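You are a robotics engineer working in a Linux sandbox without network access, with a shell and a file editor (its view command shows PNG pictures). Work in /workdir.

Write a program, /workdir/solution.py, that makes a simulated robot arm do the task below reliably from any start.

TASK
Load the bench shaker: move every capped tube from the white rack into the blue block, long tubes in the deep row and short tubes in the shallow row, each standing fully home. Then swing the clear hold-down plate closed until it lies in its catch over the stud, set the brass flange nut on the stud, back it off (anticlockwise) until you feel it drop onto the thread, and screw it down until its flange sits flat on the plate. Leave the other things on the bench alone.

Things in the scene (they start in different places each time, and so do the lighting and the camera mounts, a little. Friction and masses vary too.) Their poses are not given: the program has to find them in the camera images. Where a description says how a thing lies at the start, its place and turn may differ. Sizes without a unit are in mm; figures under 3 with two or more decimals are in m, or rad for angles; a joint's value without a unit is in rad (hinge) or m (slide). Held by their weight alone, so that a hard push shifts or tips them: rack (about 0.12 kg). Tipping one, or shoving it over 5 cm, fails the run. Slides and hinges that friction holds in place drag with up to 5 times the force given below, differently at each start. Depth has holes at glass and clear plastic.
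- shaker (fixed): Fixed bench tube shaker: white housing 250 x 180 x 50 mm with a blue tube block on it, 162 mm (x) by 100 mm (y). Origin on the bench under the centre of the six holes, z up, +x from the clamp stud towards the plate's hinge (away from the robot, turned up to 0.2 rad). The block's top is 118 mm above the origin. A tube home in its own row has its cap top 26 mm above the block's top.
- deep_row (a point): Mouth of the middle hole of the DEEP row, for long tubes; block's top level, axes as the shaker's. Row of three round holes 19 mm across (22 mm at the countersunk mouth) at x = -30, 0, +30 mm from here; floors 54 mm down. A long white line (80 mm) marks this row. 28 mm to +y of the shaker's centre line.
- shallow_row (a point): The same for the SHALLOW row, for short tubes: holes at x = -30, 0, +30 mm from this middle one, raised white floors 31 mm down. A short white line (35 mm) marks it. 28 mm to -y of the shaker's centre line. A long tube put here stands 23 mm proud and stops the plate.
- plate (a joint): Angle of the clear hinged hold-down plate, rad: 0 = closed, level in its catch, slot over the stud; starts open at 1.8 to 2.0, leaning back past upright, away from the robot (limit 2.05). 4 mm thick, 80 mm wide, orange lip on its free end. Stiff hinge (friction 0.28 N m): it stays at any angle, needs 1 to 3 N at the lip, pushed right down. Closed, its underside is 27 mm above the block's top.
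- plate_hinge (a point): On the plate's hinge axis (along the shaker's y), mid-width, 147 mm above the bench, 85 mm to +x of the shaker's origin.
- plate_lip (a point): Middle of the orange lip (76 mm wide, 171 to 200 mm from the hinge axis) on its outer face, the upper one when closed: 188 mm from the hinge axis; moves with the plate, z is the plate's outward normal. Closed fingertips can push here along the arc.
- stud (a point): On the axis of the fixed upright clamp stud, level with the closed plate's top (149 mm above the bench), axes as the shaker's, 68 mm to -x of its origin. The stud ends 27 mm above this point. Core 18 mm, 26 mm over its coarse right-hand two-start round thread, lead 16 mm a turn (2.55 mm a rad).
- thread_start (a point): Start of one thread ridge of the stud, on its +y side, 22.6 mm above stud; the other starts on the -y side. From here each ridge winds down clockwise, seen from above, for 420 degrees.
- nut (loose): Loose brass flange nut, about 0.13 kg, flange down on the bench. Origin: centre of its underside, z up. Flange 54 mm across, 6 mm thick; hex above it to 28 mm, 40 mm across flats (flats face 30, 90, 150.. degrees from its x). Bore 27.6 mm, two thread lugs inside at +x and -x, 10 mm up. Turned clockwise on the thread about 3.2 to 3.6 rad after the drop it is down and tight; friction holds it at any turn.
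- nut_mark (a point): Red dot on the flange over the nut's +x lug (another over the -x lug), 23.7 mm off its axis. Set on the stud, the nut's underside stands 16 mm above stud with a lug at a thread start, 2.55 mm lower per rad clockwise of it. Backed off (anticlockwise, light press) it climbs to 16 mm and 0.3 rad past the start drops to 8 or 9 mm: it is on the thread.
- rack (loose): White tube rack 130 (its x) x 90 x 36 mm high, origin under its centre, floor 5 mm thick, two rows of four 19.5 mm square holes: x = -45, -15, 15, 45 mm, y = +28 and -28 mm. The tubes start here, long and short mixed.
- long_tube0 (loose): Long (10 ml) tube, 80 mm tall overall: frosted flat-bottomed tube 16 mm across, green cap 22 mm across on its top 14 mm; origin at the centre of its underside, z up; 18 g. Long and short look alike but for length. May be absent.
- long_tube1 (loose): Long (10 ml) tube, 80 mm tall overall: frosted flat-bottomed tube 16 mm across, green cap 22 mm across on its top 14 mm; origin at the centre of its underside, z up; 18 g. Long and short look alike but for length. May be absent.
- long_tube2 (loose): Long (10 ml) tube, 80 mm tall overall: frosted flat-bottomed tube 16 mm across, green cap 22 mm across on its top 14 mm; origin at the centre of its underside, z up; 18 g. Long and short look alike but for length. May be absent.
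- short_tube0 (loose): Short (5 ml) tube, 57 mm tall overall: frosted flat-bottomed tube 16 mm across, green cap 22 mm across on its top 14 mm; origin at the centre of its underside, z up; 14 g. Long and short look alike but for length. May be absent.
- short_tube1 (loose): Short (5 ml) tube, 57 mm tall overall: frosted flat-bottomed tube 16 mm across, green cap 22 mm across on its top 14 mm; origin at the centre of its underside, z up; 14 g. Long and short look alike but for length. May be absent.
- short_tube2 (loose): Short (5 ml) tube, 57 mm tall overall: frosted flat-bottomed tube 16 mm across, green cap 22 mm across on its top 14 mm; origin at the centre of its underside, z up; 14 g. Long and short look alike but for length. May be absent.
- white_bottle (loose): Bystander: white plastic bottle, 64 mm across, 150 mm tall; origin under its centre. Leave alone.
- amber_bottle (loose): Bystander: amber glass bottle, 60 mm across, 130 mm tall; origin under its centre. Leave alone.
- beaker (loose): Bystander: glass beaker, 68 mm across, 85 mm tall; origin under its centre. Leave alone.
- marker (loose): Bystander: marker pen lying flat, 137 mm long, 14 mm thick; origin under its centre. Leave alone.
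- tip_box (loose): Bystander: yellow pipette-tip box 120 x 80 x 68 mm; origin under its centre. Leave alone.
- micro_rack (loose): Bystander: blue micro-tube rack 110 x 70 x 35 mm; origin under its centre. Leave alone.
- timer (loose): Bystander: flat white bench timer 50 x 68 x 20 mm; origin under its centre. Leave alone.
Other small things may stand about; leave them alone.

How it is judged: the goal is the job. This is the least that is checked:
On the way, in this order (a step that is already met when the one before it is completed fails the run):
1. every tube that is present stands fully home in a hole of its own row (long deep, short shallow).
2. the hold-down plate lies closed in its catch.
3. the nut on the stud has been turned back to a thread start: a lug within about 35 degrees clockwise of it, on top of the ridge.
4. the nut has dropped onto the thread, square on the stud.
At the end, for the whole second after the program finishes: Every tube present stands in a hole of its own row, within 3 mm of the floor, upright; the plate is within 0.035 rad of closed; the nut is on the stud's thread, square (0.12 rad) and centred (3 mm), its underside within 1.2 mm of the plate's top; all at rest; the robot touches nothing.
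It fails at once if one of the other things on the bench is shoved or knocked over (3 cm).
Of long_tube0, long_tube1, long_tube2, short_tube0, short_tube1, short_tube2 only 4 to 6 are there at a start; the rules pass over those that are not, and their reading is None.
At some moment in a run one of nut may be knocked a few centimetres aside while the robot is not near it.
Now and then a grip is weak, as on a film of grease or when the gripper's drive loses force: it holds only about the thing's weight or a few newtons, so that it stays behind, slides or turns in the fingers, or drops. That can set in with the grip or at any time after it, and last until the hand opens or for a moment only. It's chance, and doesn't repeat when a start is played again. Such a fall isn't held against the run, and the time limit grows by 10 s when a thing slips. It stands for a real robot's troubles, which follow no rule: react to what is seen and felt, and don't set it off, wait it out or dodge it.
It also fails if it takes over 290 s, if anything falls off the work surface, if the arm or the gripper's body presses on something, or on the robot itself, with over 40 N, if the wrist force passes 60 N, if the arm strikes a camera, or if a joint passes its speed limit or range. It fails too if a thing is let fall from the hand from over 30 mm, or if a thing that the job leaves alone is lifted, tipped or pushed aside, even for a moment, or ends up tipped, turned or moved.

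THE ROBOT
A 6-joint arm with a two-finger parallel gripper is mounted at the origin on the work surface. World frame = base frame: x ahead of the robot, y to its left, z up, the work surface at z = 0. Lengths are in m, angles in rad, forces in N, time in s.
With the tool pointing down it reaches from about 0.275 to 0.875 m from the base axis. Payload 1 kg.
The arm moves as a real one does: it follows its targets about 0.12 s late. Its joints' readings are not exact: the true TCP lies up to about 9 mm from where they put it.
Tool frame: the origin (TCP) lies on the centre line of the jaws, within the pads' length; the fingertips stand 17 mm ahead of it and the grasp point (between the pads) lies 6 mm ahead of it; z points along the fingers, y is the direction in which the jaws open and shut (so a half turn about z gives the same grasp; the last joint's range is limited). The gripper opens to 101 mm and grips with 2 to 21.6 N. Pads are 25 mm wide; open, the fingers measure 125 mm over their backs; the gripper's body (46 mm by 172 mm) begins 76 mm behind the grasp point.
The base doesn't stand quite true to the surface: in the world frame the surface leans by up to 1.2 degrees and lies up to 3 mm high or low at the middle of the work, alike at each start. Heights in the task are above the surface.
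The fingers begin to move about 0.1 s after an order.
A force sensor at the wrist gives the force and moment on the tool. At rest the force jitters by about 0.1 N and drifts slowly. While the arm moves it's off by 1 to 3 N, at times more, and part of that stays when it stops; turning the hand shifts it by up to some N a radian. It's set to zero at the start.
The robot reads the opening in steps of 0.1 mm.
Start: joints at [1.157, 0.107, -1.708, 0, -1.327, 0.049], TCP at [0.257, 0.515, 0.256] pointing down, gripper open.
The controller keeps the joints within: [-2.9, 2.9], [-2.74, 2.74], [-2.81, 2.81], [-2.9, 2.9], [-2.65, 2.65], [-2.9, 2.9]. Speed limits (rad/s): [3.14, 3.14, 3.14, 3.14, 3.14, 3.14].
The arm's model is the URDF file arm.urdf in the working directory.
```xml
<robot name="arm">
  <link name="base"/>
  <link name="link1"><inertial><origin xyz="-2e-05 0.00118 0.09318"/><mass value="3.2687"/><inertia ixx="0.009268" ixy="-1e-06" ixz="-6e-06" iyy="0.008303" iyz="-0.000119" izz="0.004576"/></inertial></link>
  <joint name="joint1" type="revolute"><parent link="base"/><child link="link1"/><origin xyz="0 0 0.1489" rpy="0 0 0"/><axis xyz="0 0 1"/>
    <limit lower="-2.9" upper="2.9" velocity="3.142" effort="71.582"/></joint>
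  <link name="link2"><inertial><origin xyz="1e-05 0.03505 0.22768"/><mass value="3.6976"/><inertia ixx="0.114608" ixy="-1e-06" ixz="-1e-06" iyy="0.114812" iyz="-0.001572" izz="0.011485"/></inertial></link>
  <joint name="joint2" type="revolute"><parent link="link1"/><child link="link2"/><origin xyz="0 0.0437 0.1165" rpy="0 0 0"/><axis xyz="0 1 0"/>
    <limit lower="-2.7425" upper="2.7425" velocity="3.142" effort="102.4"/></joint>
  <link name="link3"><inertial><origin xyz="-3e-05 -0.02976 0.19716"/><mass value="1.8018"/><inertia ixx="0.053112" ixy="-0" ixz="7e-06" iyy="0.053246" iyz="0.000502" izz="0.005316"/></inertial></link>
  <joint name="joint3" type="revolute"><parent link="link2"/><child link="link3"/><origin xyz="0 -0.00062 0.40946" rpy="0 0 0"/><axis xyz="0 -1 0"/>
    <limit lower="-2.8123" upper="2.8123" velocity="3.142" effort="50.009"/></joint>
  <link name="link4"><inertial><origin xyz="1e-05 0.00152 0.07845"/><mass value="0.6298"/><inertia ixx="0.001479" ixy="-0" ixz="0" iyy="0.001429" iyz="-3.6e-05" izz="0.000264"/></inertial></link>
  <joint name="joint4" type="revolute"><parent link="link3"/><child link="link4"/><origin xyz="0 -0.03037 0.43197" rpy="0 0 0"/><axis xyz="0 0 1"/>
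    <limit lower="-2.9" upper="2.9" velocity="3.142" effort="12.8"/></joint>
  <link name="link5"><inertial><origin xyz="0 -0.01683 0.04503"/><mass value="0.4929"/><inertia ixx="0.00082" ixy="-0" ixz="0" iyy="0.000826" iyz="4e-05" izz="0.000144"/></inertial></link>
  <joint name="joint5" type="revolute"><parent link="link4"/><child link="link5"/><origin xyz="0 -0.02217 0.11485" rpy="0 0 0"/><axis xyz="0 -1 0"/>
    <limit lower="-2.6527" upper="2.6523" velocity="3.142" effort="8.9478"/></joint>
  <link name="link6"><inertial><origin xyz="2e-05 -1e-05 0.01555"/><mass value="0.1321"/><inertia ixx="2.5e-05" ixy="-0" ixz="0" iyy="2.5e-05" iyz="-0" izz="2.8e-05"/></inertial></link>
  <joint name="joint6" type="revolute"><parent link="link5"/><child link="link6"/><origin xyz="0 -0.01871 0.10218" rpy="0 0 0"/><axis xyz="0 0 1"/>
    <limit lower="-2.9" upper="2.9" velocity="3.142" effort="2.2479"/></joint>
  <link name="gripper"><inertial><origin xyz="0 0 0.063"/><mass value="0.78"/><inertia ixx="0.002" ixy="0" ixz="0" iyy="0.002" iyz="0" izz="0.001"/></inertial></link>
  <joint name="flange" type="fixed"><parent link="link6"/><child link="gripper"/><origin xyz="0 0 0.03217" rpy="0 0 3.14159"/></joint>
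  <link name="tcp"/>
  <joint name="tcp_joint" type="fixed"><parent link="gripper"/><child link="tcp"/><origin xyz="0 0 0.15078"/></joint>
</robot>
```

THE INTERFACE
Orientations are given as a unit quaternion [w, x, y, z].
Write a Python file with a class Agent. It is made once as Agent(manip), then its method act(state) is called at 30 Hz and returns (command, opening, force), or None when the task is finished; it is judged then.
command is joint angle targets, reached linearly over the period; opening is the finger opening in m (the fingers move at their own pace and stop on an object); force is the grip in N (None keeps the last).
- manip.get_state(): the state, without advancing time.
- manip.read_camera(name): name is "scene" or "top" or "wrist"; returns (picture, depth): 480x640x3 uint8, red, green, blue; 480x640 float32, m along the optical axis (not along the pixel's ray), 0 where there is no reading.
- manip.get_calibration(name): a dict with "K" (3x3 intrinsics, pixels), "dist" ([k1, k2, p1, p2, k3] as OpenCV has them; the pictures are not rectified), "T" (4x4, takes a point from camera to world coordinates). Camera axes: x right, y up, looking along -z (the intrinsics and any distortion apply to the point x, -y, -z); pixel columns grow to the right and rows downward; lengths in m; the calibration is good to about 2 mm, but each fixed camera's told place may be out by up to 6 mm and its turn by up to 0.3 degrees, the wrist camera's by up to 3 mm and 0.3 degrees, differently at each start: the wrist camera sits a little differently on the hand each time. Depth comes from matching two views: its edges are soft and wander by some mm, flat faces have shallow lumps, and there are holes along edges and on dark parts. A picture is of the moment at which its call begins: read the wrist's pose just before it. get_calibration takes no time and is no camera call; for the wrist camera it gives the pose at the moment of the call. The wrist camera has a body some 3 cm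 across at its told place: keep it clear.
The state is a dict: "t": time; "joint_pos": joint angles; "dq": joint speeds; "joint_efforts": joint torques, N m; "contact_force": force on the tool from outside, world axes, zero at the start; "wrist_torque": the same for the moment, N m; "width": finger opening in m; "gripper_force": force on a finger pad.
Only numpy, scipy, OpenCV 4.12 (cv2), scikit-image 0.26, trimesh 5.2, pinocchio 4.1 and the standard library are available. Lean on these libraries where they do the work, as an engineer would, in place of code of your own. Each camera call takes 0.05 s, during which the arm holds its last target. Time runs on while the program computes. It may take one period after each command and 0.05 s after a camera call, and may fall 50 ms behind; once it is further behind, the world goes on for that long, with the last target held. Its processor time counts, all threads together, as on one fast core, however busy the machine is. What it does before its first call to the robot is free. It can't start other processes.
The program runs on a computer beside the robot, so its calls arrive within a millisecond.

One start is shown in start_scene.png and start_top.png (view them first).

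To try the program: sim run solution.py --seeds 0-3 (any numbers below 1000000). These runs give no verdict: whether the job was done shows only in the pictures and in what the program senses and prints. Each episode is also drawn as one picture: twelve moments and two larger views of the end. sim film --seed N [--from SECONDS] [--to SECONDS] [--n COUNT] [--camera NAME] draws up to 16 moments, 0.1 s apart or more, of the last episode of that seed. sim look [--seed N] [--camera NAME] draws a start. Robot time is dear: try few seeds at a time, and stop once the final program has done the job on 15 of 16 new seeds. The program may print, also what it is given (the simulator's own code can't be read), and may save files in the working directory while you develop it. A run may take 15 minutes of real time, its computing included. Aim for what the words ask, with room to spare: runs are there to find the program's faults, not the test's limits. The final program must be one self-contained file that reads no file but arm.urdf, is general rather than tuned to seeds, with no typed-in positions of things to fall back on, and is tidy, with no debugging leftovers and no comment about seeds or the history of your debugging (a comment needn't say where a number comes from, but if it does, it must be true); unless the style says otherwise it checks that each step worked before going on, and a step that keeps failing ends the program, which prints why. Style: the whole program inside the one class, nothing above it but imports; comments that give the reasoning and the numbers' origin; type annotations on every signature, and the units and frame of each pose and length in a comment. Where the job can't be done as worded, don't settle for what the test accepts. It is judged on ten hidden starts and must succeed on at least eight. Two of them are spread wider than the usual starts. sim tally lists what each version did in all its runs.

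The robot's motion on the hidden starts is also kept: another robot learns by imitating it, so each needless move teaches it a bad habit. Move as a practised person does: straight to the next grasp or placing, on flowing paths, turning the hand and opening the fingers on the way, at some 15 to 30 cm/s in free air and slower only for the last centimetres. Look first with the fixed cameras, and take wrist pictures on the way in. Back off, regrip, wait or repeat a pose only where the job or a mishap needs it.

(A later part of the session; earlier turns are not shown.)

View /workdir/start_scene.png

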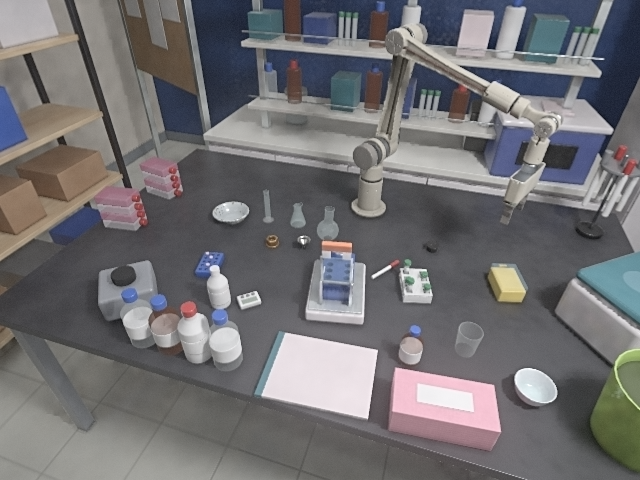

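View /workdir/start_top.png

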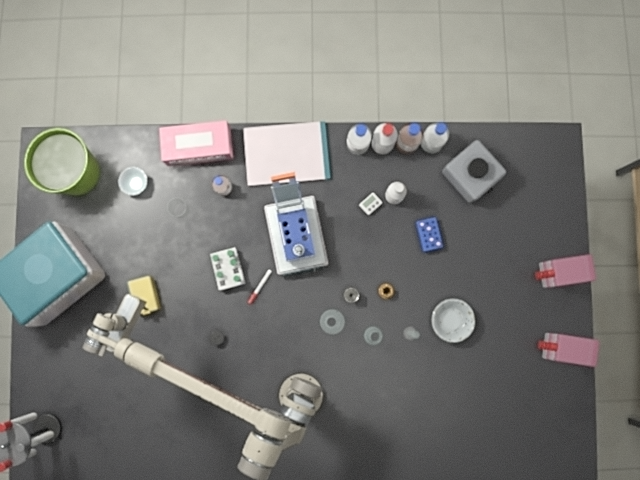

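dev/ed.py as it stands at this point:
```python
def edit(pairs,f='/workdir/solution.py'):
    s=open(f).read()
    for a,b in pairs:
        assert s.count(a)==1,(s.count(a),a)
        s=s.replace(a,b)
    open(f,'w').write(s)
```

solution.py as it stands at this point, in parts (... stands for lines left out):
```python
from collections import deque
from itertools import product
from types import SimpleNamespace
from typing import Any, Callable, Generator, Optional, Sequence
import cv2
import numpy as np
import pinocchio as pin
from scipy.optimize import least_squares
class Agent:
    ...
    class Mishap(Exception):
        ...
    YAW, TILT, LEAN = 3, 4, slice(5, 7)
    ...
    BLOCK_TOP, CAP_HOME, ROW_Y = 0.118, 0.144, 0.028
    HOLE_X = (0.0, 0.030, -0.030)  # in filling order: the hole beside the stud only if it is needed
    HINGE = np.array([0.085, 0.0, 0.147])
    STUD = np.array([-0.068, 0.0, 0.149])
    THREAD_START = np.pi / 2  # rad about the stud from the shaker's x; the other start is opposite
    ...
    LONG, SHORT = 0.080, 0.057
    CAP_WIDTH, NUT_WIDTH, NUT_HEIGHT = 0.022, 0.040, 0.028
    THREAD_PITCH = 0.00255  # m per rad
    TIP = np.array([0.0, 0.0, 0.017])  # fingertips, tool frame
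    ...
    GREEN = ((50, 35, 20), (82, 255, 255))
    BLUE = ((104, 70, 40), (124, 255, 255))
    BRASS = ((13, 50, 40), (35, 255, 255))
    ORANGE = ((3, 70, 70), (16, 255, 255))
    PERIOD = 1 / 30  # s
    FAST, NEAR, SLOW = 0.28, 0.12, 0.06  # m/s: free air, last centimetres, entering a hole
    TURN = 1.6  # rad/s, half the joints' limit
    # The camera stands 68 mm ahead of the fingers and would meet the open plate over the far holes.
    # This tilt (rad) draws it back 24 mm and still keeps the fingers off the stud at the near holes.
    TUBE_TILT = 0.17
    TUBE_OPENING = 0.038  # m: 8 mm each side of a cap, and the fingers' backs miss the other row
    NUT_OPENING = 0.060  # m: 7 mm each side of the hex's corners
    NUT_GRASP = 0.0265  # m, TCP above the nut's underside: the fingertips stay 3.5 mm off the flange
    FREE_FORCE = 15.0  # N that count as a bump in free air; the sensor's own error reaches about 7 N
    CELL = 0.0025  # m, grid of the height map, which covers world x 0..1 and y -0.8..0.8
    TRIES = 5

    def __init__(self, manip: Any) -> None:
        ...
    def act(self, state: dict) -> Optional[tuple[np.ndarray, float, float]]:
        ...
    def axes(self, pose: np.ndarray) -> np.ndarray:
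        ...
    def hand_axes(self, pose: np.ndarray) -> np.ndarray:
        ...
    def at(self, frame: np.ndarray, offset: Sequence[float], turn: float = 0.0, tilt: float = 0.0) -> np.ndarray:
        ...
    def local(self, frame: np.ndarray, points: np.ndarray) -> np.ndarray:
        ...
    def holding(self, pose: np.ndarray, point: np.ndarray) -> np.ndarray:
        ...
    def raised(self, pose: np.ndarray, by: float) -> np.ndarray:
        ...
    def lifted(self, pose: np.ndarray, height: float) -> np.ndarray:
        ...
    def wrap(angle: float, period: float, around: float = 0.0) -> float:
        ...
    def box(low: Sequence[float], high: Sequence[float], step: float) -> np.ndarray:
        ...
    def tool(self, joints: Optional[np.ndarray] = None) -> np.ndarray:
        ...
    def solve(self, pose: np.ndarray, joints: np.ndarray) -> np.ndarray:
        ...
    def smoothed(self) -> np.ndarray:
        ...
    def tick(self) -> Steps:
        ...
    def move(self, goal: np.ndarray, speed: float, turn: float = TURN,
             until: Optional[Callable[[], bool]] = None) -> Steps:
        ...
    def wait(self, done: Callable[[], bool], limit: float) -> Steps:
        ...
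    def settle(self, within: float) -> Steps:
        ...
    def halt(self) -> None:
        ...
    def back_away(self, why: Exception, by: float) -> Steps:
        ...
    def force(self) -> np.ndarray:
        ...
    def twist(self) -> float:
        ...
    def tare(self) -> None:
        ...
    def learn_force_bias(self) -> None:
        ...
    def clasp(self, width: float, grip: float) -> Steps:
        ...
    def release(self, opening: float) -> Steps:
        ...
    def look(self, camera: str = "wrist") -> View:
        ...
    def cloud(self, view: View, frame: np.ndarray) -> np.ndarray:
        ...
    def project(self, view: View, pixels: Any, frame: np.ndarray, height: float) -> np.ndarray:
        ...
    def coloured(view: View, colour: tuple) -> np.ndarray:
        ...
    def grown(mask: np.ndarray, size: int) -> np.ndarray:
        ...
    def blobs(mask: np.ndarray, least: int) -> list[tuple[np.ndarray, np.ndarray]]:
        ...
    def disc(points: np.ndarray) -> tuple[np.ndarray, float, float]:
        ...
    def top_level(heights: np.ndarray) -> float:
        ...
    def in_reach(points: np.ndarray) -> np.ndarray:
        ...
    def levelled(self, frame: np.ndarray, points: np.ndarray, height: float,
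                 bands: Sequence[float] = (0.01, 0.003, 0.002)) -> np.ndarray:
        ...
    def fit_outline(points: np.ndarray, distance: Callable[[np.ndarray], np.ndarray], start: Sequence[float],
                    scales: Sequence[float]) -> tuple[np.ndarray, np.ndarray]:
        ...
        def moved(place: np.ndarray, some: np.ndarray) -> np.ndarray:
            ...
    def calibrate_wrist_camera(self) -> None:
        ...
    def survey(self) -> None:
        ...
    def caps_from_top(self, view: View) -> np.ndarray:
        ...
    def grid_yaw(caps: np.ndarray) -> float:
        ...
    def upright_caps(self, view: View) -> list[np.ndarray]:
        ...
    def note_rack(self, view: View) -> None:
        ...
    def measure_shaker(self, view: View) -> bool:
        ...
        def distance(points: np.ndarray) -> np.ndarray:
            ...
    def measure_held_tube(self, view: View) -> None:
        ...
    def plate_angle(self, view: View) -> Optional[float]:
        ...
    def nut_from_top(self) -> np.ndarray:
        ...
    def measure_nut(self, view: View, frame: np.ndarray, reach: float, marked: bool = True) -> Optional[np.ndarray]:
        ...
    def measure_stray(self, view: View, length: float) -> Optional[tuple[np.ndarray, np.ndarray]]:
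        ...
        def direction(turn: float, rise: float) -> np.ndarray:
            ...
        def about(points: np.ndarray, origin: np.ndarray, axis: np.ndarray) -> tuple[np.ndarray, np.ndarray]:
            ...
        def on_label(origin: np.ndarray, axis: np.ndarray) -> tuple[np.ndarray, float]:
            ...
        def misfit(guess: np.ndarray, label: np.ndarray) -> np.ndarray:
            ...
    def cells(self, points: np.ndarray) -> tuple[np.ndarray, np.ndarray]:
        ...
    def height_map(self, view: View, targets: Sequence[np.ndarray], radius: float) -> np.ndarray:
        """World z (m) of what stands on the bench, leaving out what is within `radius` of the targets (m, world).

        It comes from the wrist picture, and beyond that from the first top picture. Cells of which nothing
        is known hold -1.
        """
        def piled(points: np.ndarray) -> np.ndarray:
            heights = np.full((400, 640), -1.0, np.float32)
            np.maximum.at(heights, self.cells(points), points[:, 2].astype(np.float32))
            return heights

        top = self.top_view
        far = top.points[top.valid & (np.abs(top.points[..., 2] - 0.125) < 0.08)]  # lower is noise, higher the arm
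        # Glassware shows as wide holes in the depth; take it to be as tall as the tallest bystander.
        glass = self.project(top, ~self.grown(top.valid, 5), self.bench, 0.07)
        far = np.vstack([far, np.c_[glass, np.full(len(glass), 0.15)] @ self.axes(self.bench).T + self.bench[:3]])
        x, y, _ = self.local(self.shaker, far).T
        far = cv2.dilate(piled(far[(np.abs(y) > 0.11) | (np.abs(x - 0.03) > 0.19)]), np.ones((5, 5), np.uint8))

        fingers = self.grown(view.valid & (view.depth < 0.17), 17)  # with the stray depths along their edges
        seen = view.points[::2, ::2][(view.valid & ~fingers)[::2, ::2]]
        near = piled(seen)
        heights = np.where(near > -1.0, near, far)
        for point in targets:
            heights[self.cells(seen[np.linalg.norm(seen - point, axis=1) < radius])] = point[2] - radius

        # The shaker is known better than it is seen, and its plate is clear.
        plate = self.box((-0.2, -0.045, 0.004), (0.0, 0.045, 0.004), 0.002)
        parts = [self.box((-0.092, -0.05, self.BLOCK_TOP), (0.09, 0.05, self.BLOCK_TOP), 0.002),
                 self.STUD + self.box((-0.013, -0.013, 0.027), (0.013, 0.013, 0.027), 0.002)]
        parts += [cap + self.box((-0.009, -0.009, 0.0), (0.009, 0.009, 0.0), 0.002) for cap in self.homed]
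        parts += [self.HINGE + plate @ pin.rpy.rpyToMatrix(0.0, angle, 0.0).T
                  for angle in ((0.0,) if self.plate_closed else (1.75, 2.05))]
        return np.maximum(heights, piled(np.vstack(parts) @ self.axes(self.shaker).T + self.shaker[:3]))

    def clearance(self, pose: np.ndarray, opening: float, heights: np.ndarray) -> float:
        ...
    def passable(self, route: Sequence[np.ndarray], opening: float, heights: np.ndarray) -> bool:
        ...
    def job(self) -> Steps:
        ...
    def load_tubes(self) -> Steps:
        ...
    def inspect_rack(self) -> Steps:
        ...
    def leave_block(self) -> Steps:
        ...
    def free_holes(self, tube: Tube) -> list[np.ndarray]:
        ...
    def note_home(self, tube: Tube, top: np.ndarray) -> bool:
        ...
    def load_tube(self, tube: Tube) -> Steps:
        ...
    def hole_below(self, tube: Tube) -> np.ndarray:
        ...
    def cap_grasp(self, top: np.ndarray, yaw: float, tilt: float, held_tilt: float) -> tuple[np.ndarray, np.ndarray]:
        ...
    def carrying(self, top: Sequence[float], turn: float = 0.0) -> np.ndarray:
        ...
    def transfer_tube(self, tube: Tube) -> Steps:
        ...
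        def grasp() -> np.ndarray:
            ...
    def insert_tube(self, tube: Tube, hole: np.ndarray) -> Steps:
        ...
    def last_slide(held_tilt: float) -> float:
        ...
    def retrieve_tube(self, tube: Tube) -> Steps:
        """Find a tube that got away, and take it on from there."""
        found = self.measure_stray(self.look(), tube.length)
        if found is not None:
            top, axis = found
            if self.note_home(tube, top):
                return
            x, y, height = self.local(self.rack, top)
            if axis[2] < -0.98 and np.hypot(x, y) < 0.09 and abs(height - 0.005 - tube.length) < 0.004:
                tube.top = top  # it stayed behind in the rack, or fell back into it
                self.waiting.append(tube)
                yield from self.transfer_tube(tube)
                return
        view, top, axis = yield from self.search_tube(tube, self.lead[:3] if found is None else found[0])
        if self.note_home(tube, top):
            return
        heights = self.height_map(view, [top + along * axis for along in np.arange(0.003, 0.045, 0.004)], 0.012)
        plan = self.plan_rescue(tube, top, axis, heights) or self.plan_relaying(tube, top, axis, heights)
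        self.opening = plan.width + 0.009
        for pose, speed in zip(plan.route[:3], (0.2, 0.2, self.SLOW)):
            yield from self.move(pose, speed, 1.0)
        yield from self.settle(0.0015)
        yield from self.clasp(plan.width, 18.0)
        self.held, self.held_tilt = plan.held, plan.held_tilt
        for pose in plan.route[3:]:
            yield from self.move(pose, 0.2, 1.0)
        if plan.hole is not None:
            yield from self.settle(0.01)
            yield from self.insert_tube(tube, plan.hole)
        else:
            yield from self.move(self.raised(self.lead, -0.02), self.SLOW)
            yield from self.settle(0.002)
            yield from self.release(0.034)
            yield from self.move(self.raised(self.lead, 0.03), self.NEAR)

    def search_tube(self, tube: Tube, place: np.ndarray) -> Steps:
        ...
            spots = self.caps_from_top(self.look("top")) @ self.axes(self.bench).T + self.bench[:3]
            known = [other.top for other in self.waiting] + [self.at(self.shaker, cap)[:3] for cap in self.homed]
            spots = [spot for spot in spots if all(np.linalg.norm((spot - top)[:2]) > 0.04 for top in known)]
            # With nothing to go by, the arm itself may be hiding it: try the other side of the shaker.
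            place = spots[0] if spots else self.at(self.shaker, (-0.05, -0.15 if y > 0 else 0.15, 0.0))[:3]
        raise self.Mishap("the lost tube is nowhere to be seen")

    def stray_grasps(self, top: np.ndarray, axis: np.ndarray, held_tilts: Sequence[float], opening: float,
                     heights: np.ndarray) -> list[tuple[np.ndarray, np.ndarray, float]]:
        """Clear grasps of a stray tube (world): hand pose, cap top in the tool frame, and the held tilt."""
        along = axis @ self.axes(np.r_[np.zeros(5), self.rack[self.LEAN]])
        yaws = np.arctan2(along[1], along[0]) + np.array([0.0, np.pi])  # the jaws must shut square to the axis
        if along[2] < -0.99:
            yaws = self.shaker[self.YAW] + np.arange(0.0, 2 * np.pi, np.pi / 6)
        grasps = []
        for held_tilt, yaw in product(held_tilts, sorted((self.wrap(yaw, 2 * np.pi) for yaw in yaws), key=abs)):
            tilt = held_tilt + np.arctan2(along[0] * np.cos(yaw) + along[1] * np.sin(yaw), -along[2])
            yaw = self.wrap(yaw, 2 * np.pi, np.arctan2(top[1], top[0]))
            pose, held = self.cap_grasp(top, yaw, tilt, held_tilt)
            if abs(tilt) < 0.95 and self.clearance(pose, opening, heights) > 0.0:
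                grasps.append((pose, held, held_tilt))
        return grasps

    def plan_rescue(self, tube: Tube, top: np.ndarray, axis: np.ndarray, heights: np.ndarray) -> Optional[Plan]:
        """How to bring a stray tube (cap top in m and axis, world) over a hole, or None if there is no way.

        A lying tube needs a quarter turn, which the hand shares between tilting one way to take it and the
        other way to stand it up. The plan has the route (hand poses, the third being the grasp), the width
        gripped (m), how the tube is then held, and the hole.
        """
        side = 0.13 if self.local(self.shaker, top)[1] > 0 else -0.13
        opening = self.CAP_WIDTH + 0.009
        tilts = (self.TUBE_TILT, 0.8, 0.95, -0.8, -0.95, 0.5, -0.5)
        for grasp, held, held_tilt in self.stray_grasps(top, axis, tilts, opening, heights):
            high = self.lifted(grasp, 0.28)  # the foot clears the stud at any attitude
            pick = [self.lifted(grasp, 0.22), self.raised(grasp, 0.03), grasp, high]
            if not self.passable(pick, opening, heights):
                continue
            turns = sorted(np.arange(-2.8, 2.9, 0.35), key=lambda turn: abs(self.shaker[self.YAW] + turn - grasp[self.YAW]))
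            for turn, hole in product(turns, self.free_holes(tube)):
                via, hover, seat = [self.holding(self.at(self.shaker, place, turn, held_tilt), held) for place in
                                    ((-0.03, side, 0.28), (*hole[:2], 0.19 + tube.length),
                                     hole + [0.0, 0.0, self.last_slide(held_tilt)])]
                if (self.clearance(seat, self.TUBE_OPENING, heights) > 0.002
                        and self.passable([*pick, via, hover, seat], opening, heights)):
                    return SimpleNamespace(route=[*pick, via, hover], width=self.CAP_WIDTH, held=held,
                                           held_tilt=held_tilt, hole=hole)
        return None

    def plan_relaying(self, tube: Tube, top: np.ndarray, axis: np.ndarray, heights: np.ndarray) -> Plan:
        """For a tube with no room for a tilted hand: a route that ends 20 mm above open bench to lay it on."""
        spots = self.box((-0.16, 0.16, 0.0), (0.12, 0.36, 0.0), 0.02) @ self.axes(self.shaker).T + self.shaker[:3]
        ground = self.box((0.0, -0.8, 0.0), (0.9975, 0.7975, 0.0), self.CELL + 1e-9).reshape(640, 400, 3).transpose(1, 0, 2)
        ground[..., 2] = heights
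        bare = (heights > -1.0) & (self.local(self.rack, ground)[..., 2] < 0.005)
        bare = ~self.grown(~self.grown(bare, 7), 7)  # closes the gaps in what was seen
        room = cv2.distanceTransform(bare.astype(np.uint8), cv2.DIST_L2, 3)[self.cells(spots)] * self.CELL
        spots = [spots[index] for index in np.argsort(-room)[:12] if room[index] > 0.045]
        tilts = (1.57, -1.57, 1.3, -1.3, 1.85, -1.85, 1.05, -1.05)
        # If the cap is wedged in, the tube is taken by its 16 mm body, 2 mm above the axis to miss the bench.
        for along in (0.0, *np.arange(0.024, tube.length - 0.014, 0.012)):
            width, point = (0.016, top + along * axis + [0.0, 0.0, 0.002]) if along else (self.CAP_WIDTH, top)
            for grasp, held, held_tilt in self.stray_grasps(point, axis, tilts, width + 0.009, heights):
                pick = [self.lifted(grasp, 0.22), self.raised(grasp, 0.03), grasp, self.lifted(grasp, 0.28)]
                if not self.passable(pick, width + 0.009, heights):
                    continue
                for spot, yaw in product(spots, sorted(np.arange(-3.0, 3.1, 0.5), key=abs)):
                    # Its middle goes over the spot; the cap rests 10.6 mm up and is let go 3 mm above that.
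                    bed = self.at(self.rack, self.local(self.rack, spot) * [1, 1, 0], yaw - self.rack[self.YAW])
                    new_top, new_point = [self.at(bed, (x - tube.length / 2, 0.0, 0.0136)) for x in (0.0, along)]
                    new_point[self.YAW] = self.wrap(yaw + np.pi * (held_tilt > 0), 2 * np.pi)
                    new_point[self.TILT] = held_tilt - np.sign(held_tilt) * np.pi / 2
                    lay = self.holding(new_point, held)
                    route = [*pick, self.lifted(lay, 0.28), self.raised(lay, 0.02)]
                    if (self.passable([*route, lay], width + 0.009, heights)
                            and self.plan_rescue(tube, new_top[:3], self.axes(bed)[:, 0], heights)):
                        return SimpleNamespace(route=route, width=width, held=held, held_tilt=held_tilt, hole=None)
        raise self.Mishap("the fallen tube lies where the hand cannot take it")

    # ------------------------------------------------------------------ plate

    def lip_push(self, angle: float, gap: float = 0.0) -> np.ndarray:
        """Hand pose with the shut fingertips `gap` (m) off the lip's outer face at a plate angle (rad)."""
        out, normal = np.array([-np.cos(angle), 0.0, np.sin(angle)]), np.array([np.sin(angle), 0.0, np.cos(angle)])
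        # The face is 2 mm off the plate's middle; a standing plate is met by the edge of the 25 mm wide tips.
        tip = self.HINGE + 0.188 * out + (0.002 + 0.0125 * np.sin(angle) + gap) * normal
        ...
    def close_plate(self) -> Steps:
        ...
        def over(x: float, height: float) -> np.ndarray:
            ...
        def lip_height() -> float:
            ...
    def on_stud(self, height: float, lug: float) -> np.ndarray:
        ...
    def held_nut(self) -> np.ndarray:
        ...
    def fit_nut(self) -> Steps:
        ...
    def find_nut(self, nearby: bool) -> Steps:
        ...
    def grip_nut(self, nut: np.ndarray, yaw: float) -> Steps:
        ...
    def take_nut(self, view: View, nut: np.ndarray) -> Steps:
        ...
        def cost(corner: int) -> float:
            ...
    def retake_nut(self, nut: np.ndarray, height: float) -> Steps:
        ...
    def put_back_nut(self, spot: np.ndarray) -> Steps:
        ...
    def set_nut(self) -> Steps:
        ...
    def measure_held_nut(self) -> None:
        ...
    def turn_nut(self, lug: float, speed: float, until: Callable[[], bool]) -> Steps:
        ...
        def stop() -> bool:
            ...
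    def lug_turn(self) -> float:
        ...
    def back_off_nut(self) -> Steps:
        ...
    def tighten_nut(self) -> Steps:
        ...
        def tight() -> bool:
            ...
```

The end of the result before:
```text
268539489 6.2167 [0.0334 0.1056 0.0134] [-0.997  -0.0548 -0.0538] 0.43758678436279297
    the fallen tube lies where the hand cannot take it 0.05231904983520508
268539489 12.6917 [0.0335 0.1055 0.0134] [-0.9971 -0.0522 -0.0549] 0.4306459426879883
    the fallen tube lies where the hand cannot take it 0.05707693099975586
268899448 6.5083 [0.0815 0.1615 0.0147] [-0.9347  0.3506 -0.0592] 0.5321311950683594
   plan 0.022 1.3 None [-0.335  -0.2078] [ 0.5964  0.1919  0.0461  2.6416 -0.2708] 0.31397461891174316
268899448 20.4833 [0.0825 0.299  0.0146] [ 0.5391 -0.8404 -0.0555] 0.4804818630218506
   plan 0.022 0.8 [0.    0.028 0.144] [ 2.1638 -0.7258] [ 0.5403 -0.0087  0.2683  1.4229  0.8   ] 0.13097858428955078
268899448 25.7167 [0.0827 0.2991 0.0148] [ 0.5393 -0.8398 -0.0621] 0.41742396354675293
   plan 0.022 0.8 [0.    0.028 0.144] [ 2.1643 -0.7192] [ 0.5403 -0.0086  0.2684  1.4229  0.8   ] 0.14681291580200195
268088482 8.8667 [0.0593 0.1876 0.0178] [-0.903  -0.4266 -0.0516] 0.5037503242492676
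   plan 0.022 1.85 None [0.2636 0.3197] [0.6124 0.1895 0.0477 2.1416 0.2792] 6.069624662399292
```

```bash
cd /workdir; cat > dev/e3.py <<'E'
from ed import edit
s=open('/workdir/solution.py').read()
old=s[s.index("    def plan_relaying"):s.index("    # ------------------------------------------------------------------ plate")]
new='''    def open_spots(self, heights: np.ndarray) -> list[np.ndarray]:
        """The places (m, world) on the rack's side of the shaker with most bare bench around them."""
        x, y = np.indices(heights.shape) * self.CELL
        bare = (heights > -1.0) & (self.local(self.rack, np.dstack([x, y - 0.8, heights]))[..., 2] < 0.005)
        bare = ~self.grown(~self.grown(bare, 7), 7)  # closes small gaps in what was seen
        spots = self.box((-0.16, 0.16, 0.0), (0.12, 0.36, 0.0), 0.03) @ self.axes(self.shaker).T + self.shaker[:3]
        room = cv2.distanceTransform(bare.astype(np.uint8), cv2.DIST_L2, 3)[self.cells(spots)] * self.CELL
        return [spots[index] for index in np.argsort(-room)[:8] if room[index] > 0.042]  # half a long tube

    def plan_relaying(self, tube: Tube, top: np.ndarray, axis: np.ndarray, heights: np.ndarray) -> Plan:
        """For a tube with no room for a tilted hand: how to lay it on open bench, where there is room.

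        The route ends 20 mm above the place where it is let go.
        """
        heading = np.arctan2(axis[1], axis[0])
        # Each grip: hand pose, width (m), and the hand's tilt that holds the tube level.
        grips = [(grasp, self.CAP_WIDTH, held_tilt - np.sign(held_tilt) * np.pi / 2) for grasp, _, held_tilt in
                 self.stray_grasps(top, axis, (1.57, -1.57, 1.3, -1.3, 1.85, -1.85, 1.05, -1.05), heights)]
        if abs(axis[2]) < 0.2:  # alongside the shaker the gripper's long body only fits with the jaws end to end
            for turn, aside in product((np.pi / 2, -np.pi / 2), (0.0, 0.004, -0.004, 0.008, -0.008)):
                middle = np.r_[top + axis * tube.length / 2, self.wrap(heading + turn, 2 * np.pi), 0.0, self.rack[self.LEAN]]
                grips.append((self.holding(middle, np.array([aside, 0.0, 0.012])), tube.length, 0.0))
        spots = self.open_spots(heights)
        for grasp, width, tilt in grips:
            pick = [self.lifted(grasp, 0.22), self.raised(grasp, 0.03), grasp, self.lifted(grasp, 0.28)]
            if not self.passable(pick, width + self.SLACK, heights):
                continue
            held = (top - grasp[:3]) @ self.hand_axes(grasp)
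            for spot, turn in product(spots, sorted(np.arange(-3.0, 3.1, 0.5), key=abs)):
                # The tube's middle goes over the spot; the cap rests 10.6 mm up and is let go 3 mm above that.
                bed = self.at(self.rack, self.local(self.rack, spot) * [1, 1, 0], heading + turn - self.rack[self.YAW])
                new_top = self.at(bed, (-tube.length / 2, 0.0, 0.0136), grasp[self.YAW] - heading, tilt)
                lay = self.holding(new_top, held)
                route = [*pick, self.lifted(lay, 0.28), self.raised(lay, 0.02)]
                if (self.plan_rescue(tube, new_top[:3], self.axes(bed)[:, 0], heights)
                        and self.passable([*route, lay], width + self.SLACK, heights)):
                    return SimpleNamespace(route=route, width=width, held=held, held_tilt=tilt, hole=None)
        raise self.Mishap("the fallen tube lies where the hand cannot take it")

'''
edit([(old,new),
("held_tilts: Sequence[float], opening: float,\n","held_tilts: Sequence[float],\n"),
("self.clearance(pose, opening, heights) > 0.0","self.clearance(pose, self.CAP_WIDTH + self.SLACK, heights) > 0.0"),
("self.stray_grasps(top, axis, tilts, opening, heights)","self.stray_grasps(top, axis, tilts, heights)"),
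("opening = self.CAP_WIDTH + 0.009","opening = self.CAP_WIDTH + self.SLACK"),
("self.opening = plan.width + 0.009","self.opening = plan.width + self.SLACK"),
("self.release(0.034)","self.release(plan.width + self.SLACK)"),
("    NUT_OPENING =","    SLACK = 0.009  # m more than a fallen tube's width that the fingers open, as it may lie in a narrow place\n    NUT_OPENING ="),
("np.arange(0.003, 0.045, 0.004)], 0.012)","np.arange(0.003, 0.045, 0.004)], 0.012)"),
("heights[self.cells(seen[np.linalg.norm(seen - point, axis=1) < radius])] = point[2] - radius","heights[self.cells(seen[np.linalg.norm(seen - point, axis=1) < radius])] = point[2] - radius"),
])
E
cd dev; python3 e3.py; cd ..; python3 dev/t8.py 268539489 268899448 268088482; python3 dev/mk.py dev/drop.py; sim run dev/run.py --seeds 3-5
```

```text
268539489 6.2167 [0.0334 0.1056 0.0134] [-0.997  -0.0548 -0.0538] 0.3514244556427002
    the fallen tube lies where the hand cannot take it 0.21627593040466309
268539489 12.6917 [0.0335 0.1055 0.0134] [-0.9971 -0.0522 -0.0549] 0.2646448612213135
    the fallen tube lies where the hand cannot take it 0.19585204124450684
268899448 6.5083 [0.0815 0.1615 0.0147] [-0.9347  0.3506 -0.0592] 0.31911182403564453
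   plan 0.022 -0.2707963267948965 None [-0.335  -0.2078] [ 0.5835  0.1683  0.0456 -2.335  -0.2708] 0.15760302543640137
268899448 20.4833 [0.0825 0.299  0.0146] [ 0.5391 -0.8404 -0.0555] 0.3046565055847168
   plan 0.022 0.8 [0.    0.028 0.144] [ 2.1638 -0.7258] [ 0.5403 -0.0087  0.2683  1.4229  0.8   ] 0.1005105972290039
268899448 25.7167 [0.0827 0.2991 0.0148] [ 0.5393 -0.8398 -0.0621] 0.33171510696411133
   plan 0.022 0.8 [0.    0.028 0.144] [ 2.1643 -0.7192] [ 0.5403 -0.0086  0.2684  1.4229  0.8   ] 0.08213400840759277
268088482 8.8667 [0.0593 0.1876 0.0178] [-0.903  -0.4266 -0.0516] 0.3097090721130371
   plan 0.022 0.27920367320510353 None [0.2636 0.3197] [0.5261 0.1871 0.0455 2.7636 0.2792] 0.3102850914001465
seed 3: ran (31.0 s, 1.17 s of it while the program computed)
  peaks (forces smoothed over 0.04 s; joint_speed as a share of its limit): {'wrist_N': 1.57, 'joint_speed': 0.43}
  printed:
    ID 495645420
    INJECT 0 4.1333
    At 4.5 s the thing slipped out of the fingers; trying again.
    At 26.9 s the wrist camera does not show the block's white lines; trying again.
    At 28.0 s the wrist camera does not show the block's white lines; trying again.
    At 29.1 s the wrist camera does not show the block's white lines; trying again.
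    Stopped at 29.7 s: a tube was still not home after 5 tries
    END 29.7 0 max twist 0.04
seed 4: ran (40.98 s, 1.39 s of it while the program computed)
  peaks (forces smoothed over 0.04 s; joint_speed as a share of its limit): {'wrist_N': 2.91, 'joint_speed': 0.63}
  printed:
    ID 495452449
    INJECT 0 3.8667
    At 4.2 s the thing slipped out of the fingers; trying again.
    At 26.7 s the wrist camera does not show the block's white lines; trying again.
    Stopped at 39.7 s: a tube was still not home after 5 tries
    END 39.7 0 max twist 0.08
seed 5: ran (42.51 s, 2.24 s of it while the program computed)
  peaks (forces smoothed over 0.04 s; joint_speed as a share of its limit): {'wrist_N': 1.64, 'joint_speed': 0.44}
  printed:
    ID 495305625
    INJECT 0 4.0
    At 4.4 s the thing slipped out of the fingers; trying again.
    Stopped at 41.2 s: a tube was still not home after 5 tries
    END 41.2 0 max twist 0.07
seed 3 drawn, picture: /workdir/pics/film_21_3.png
seed 4 drawn, picture: /workdir/pics/film_21_4.png
seed 5 drawn, picture: /workdir/pics/film_21_5.png
3 run
```

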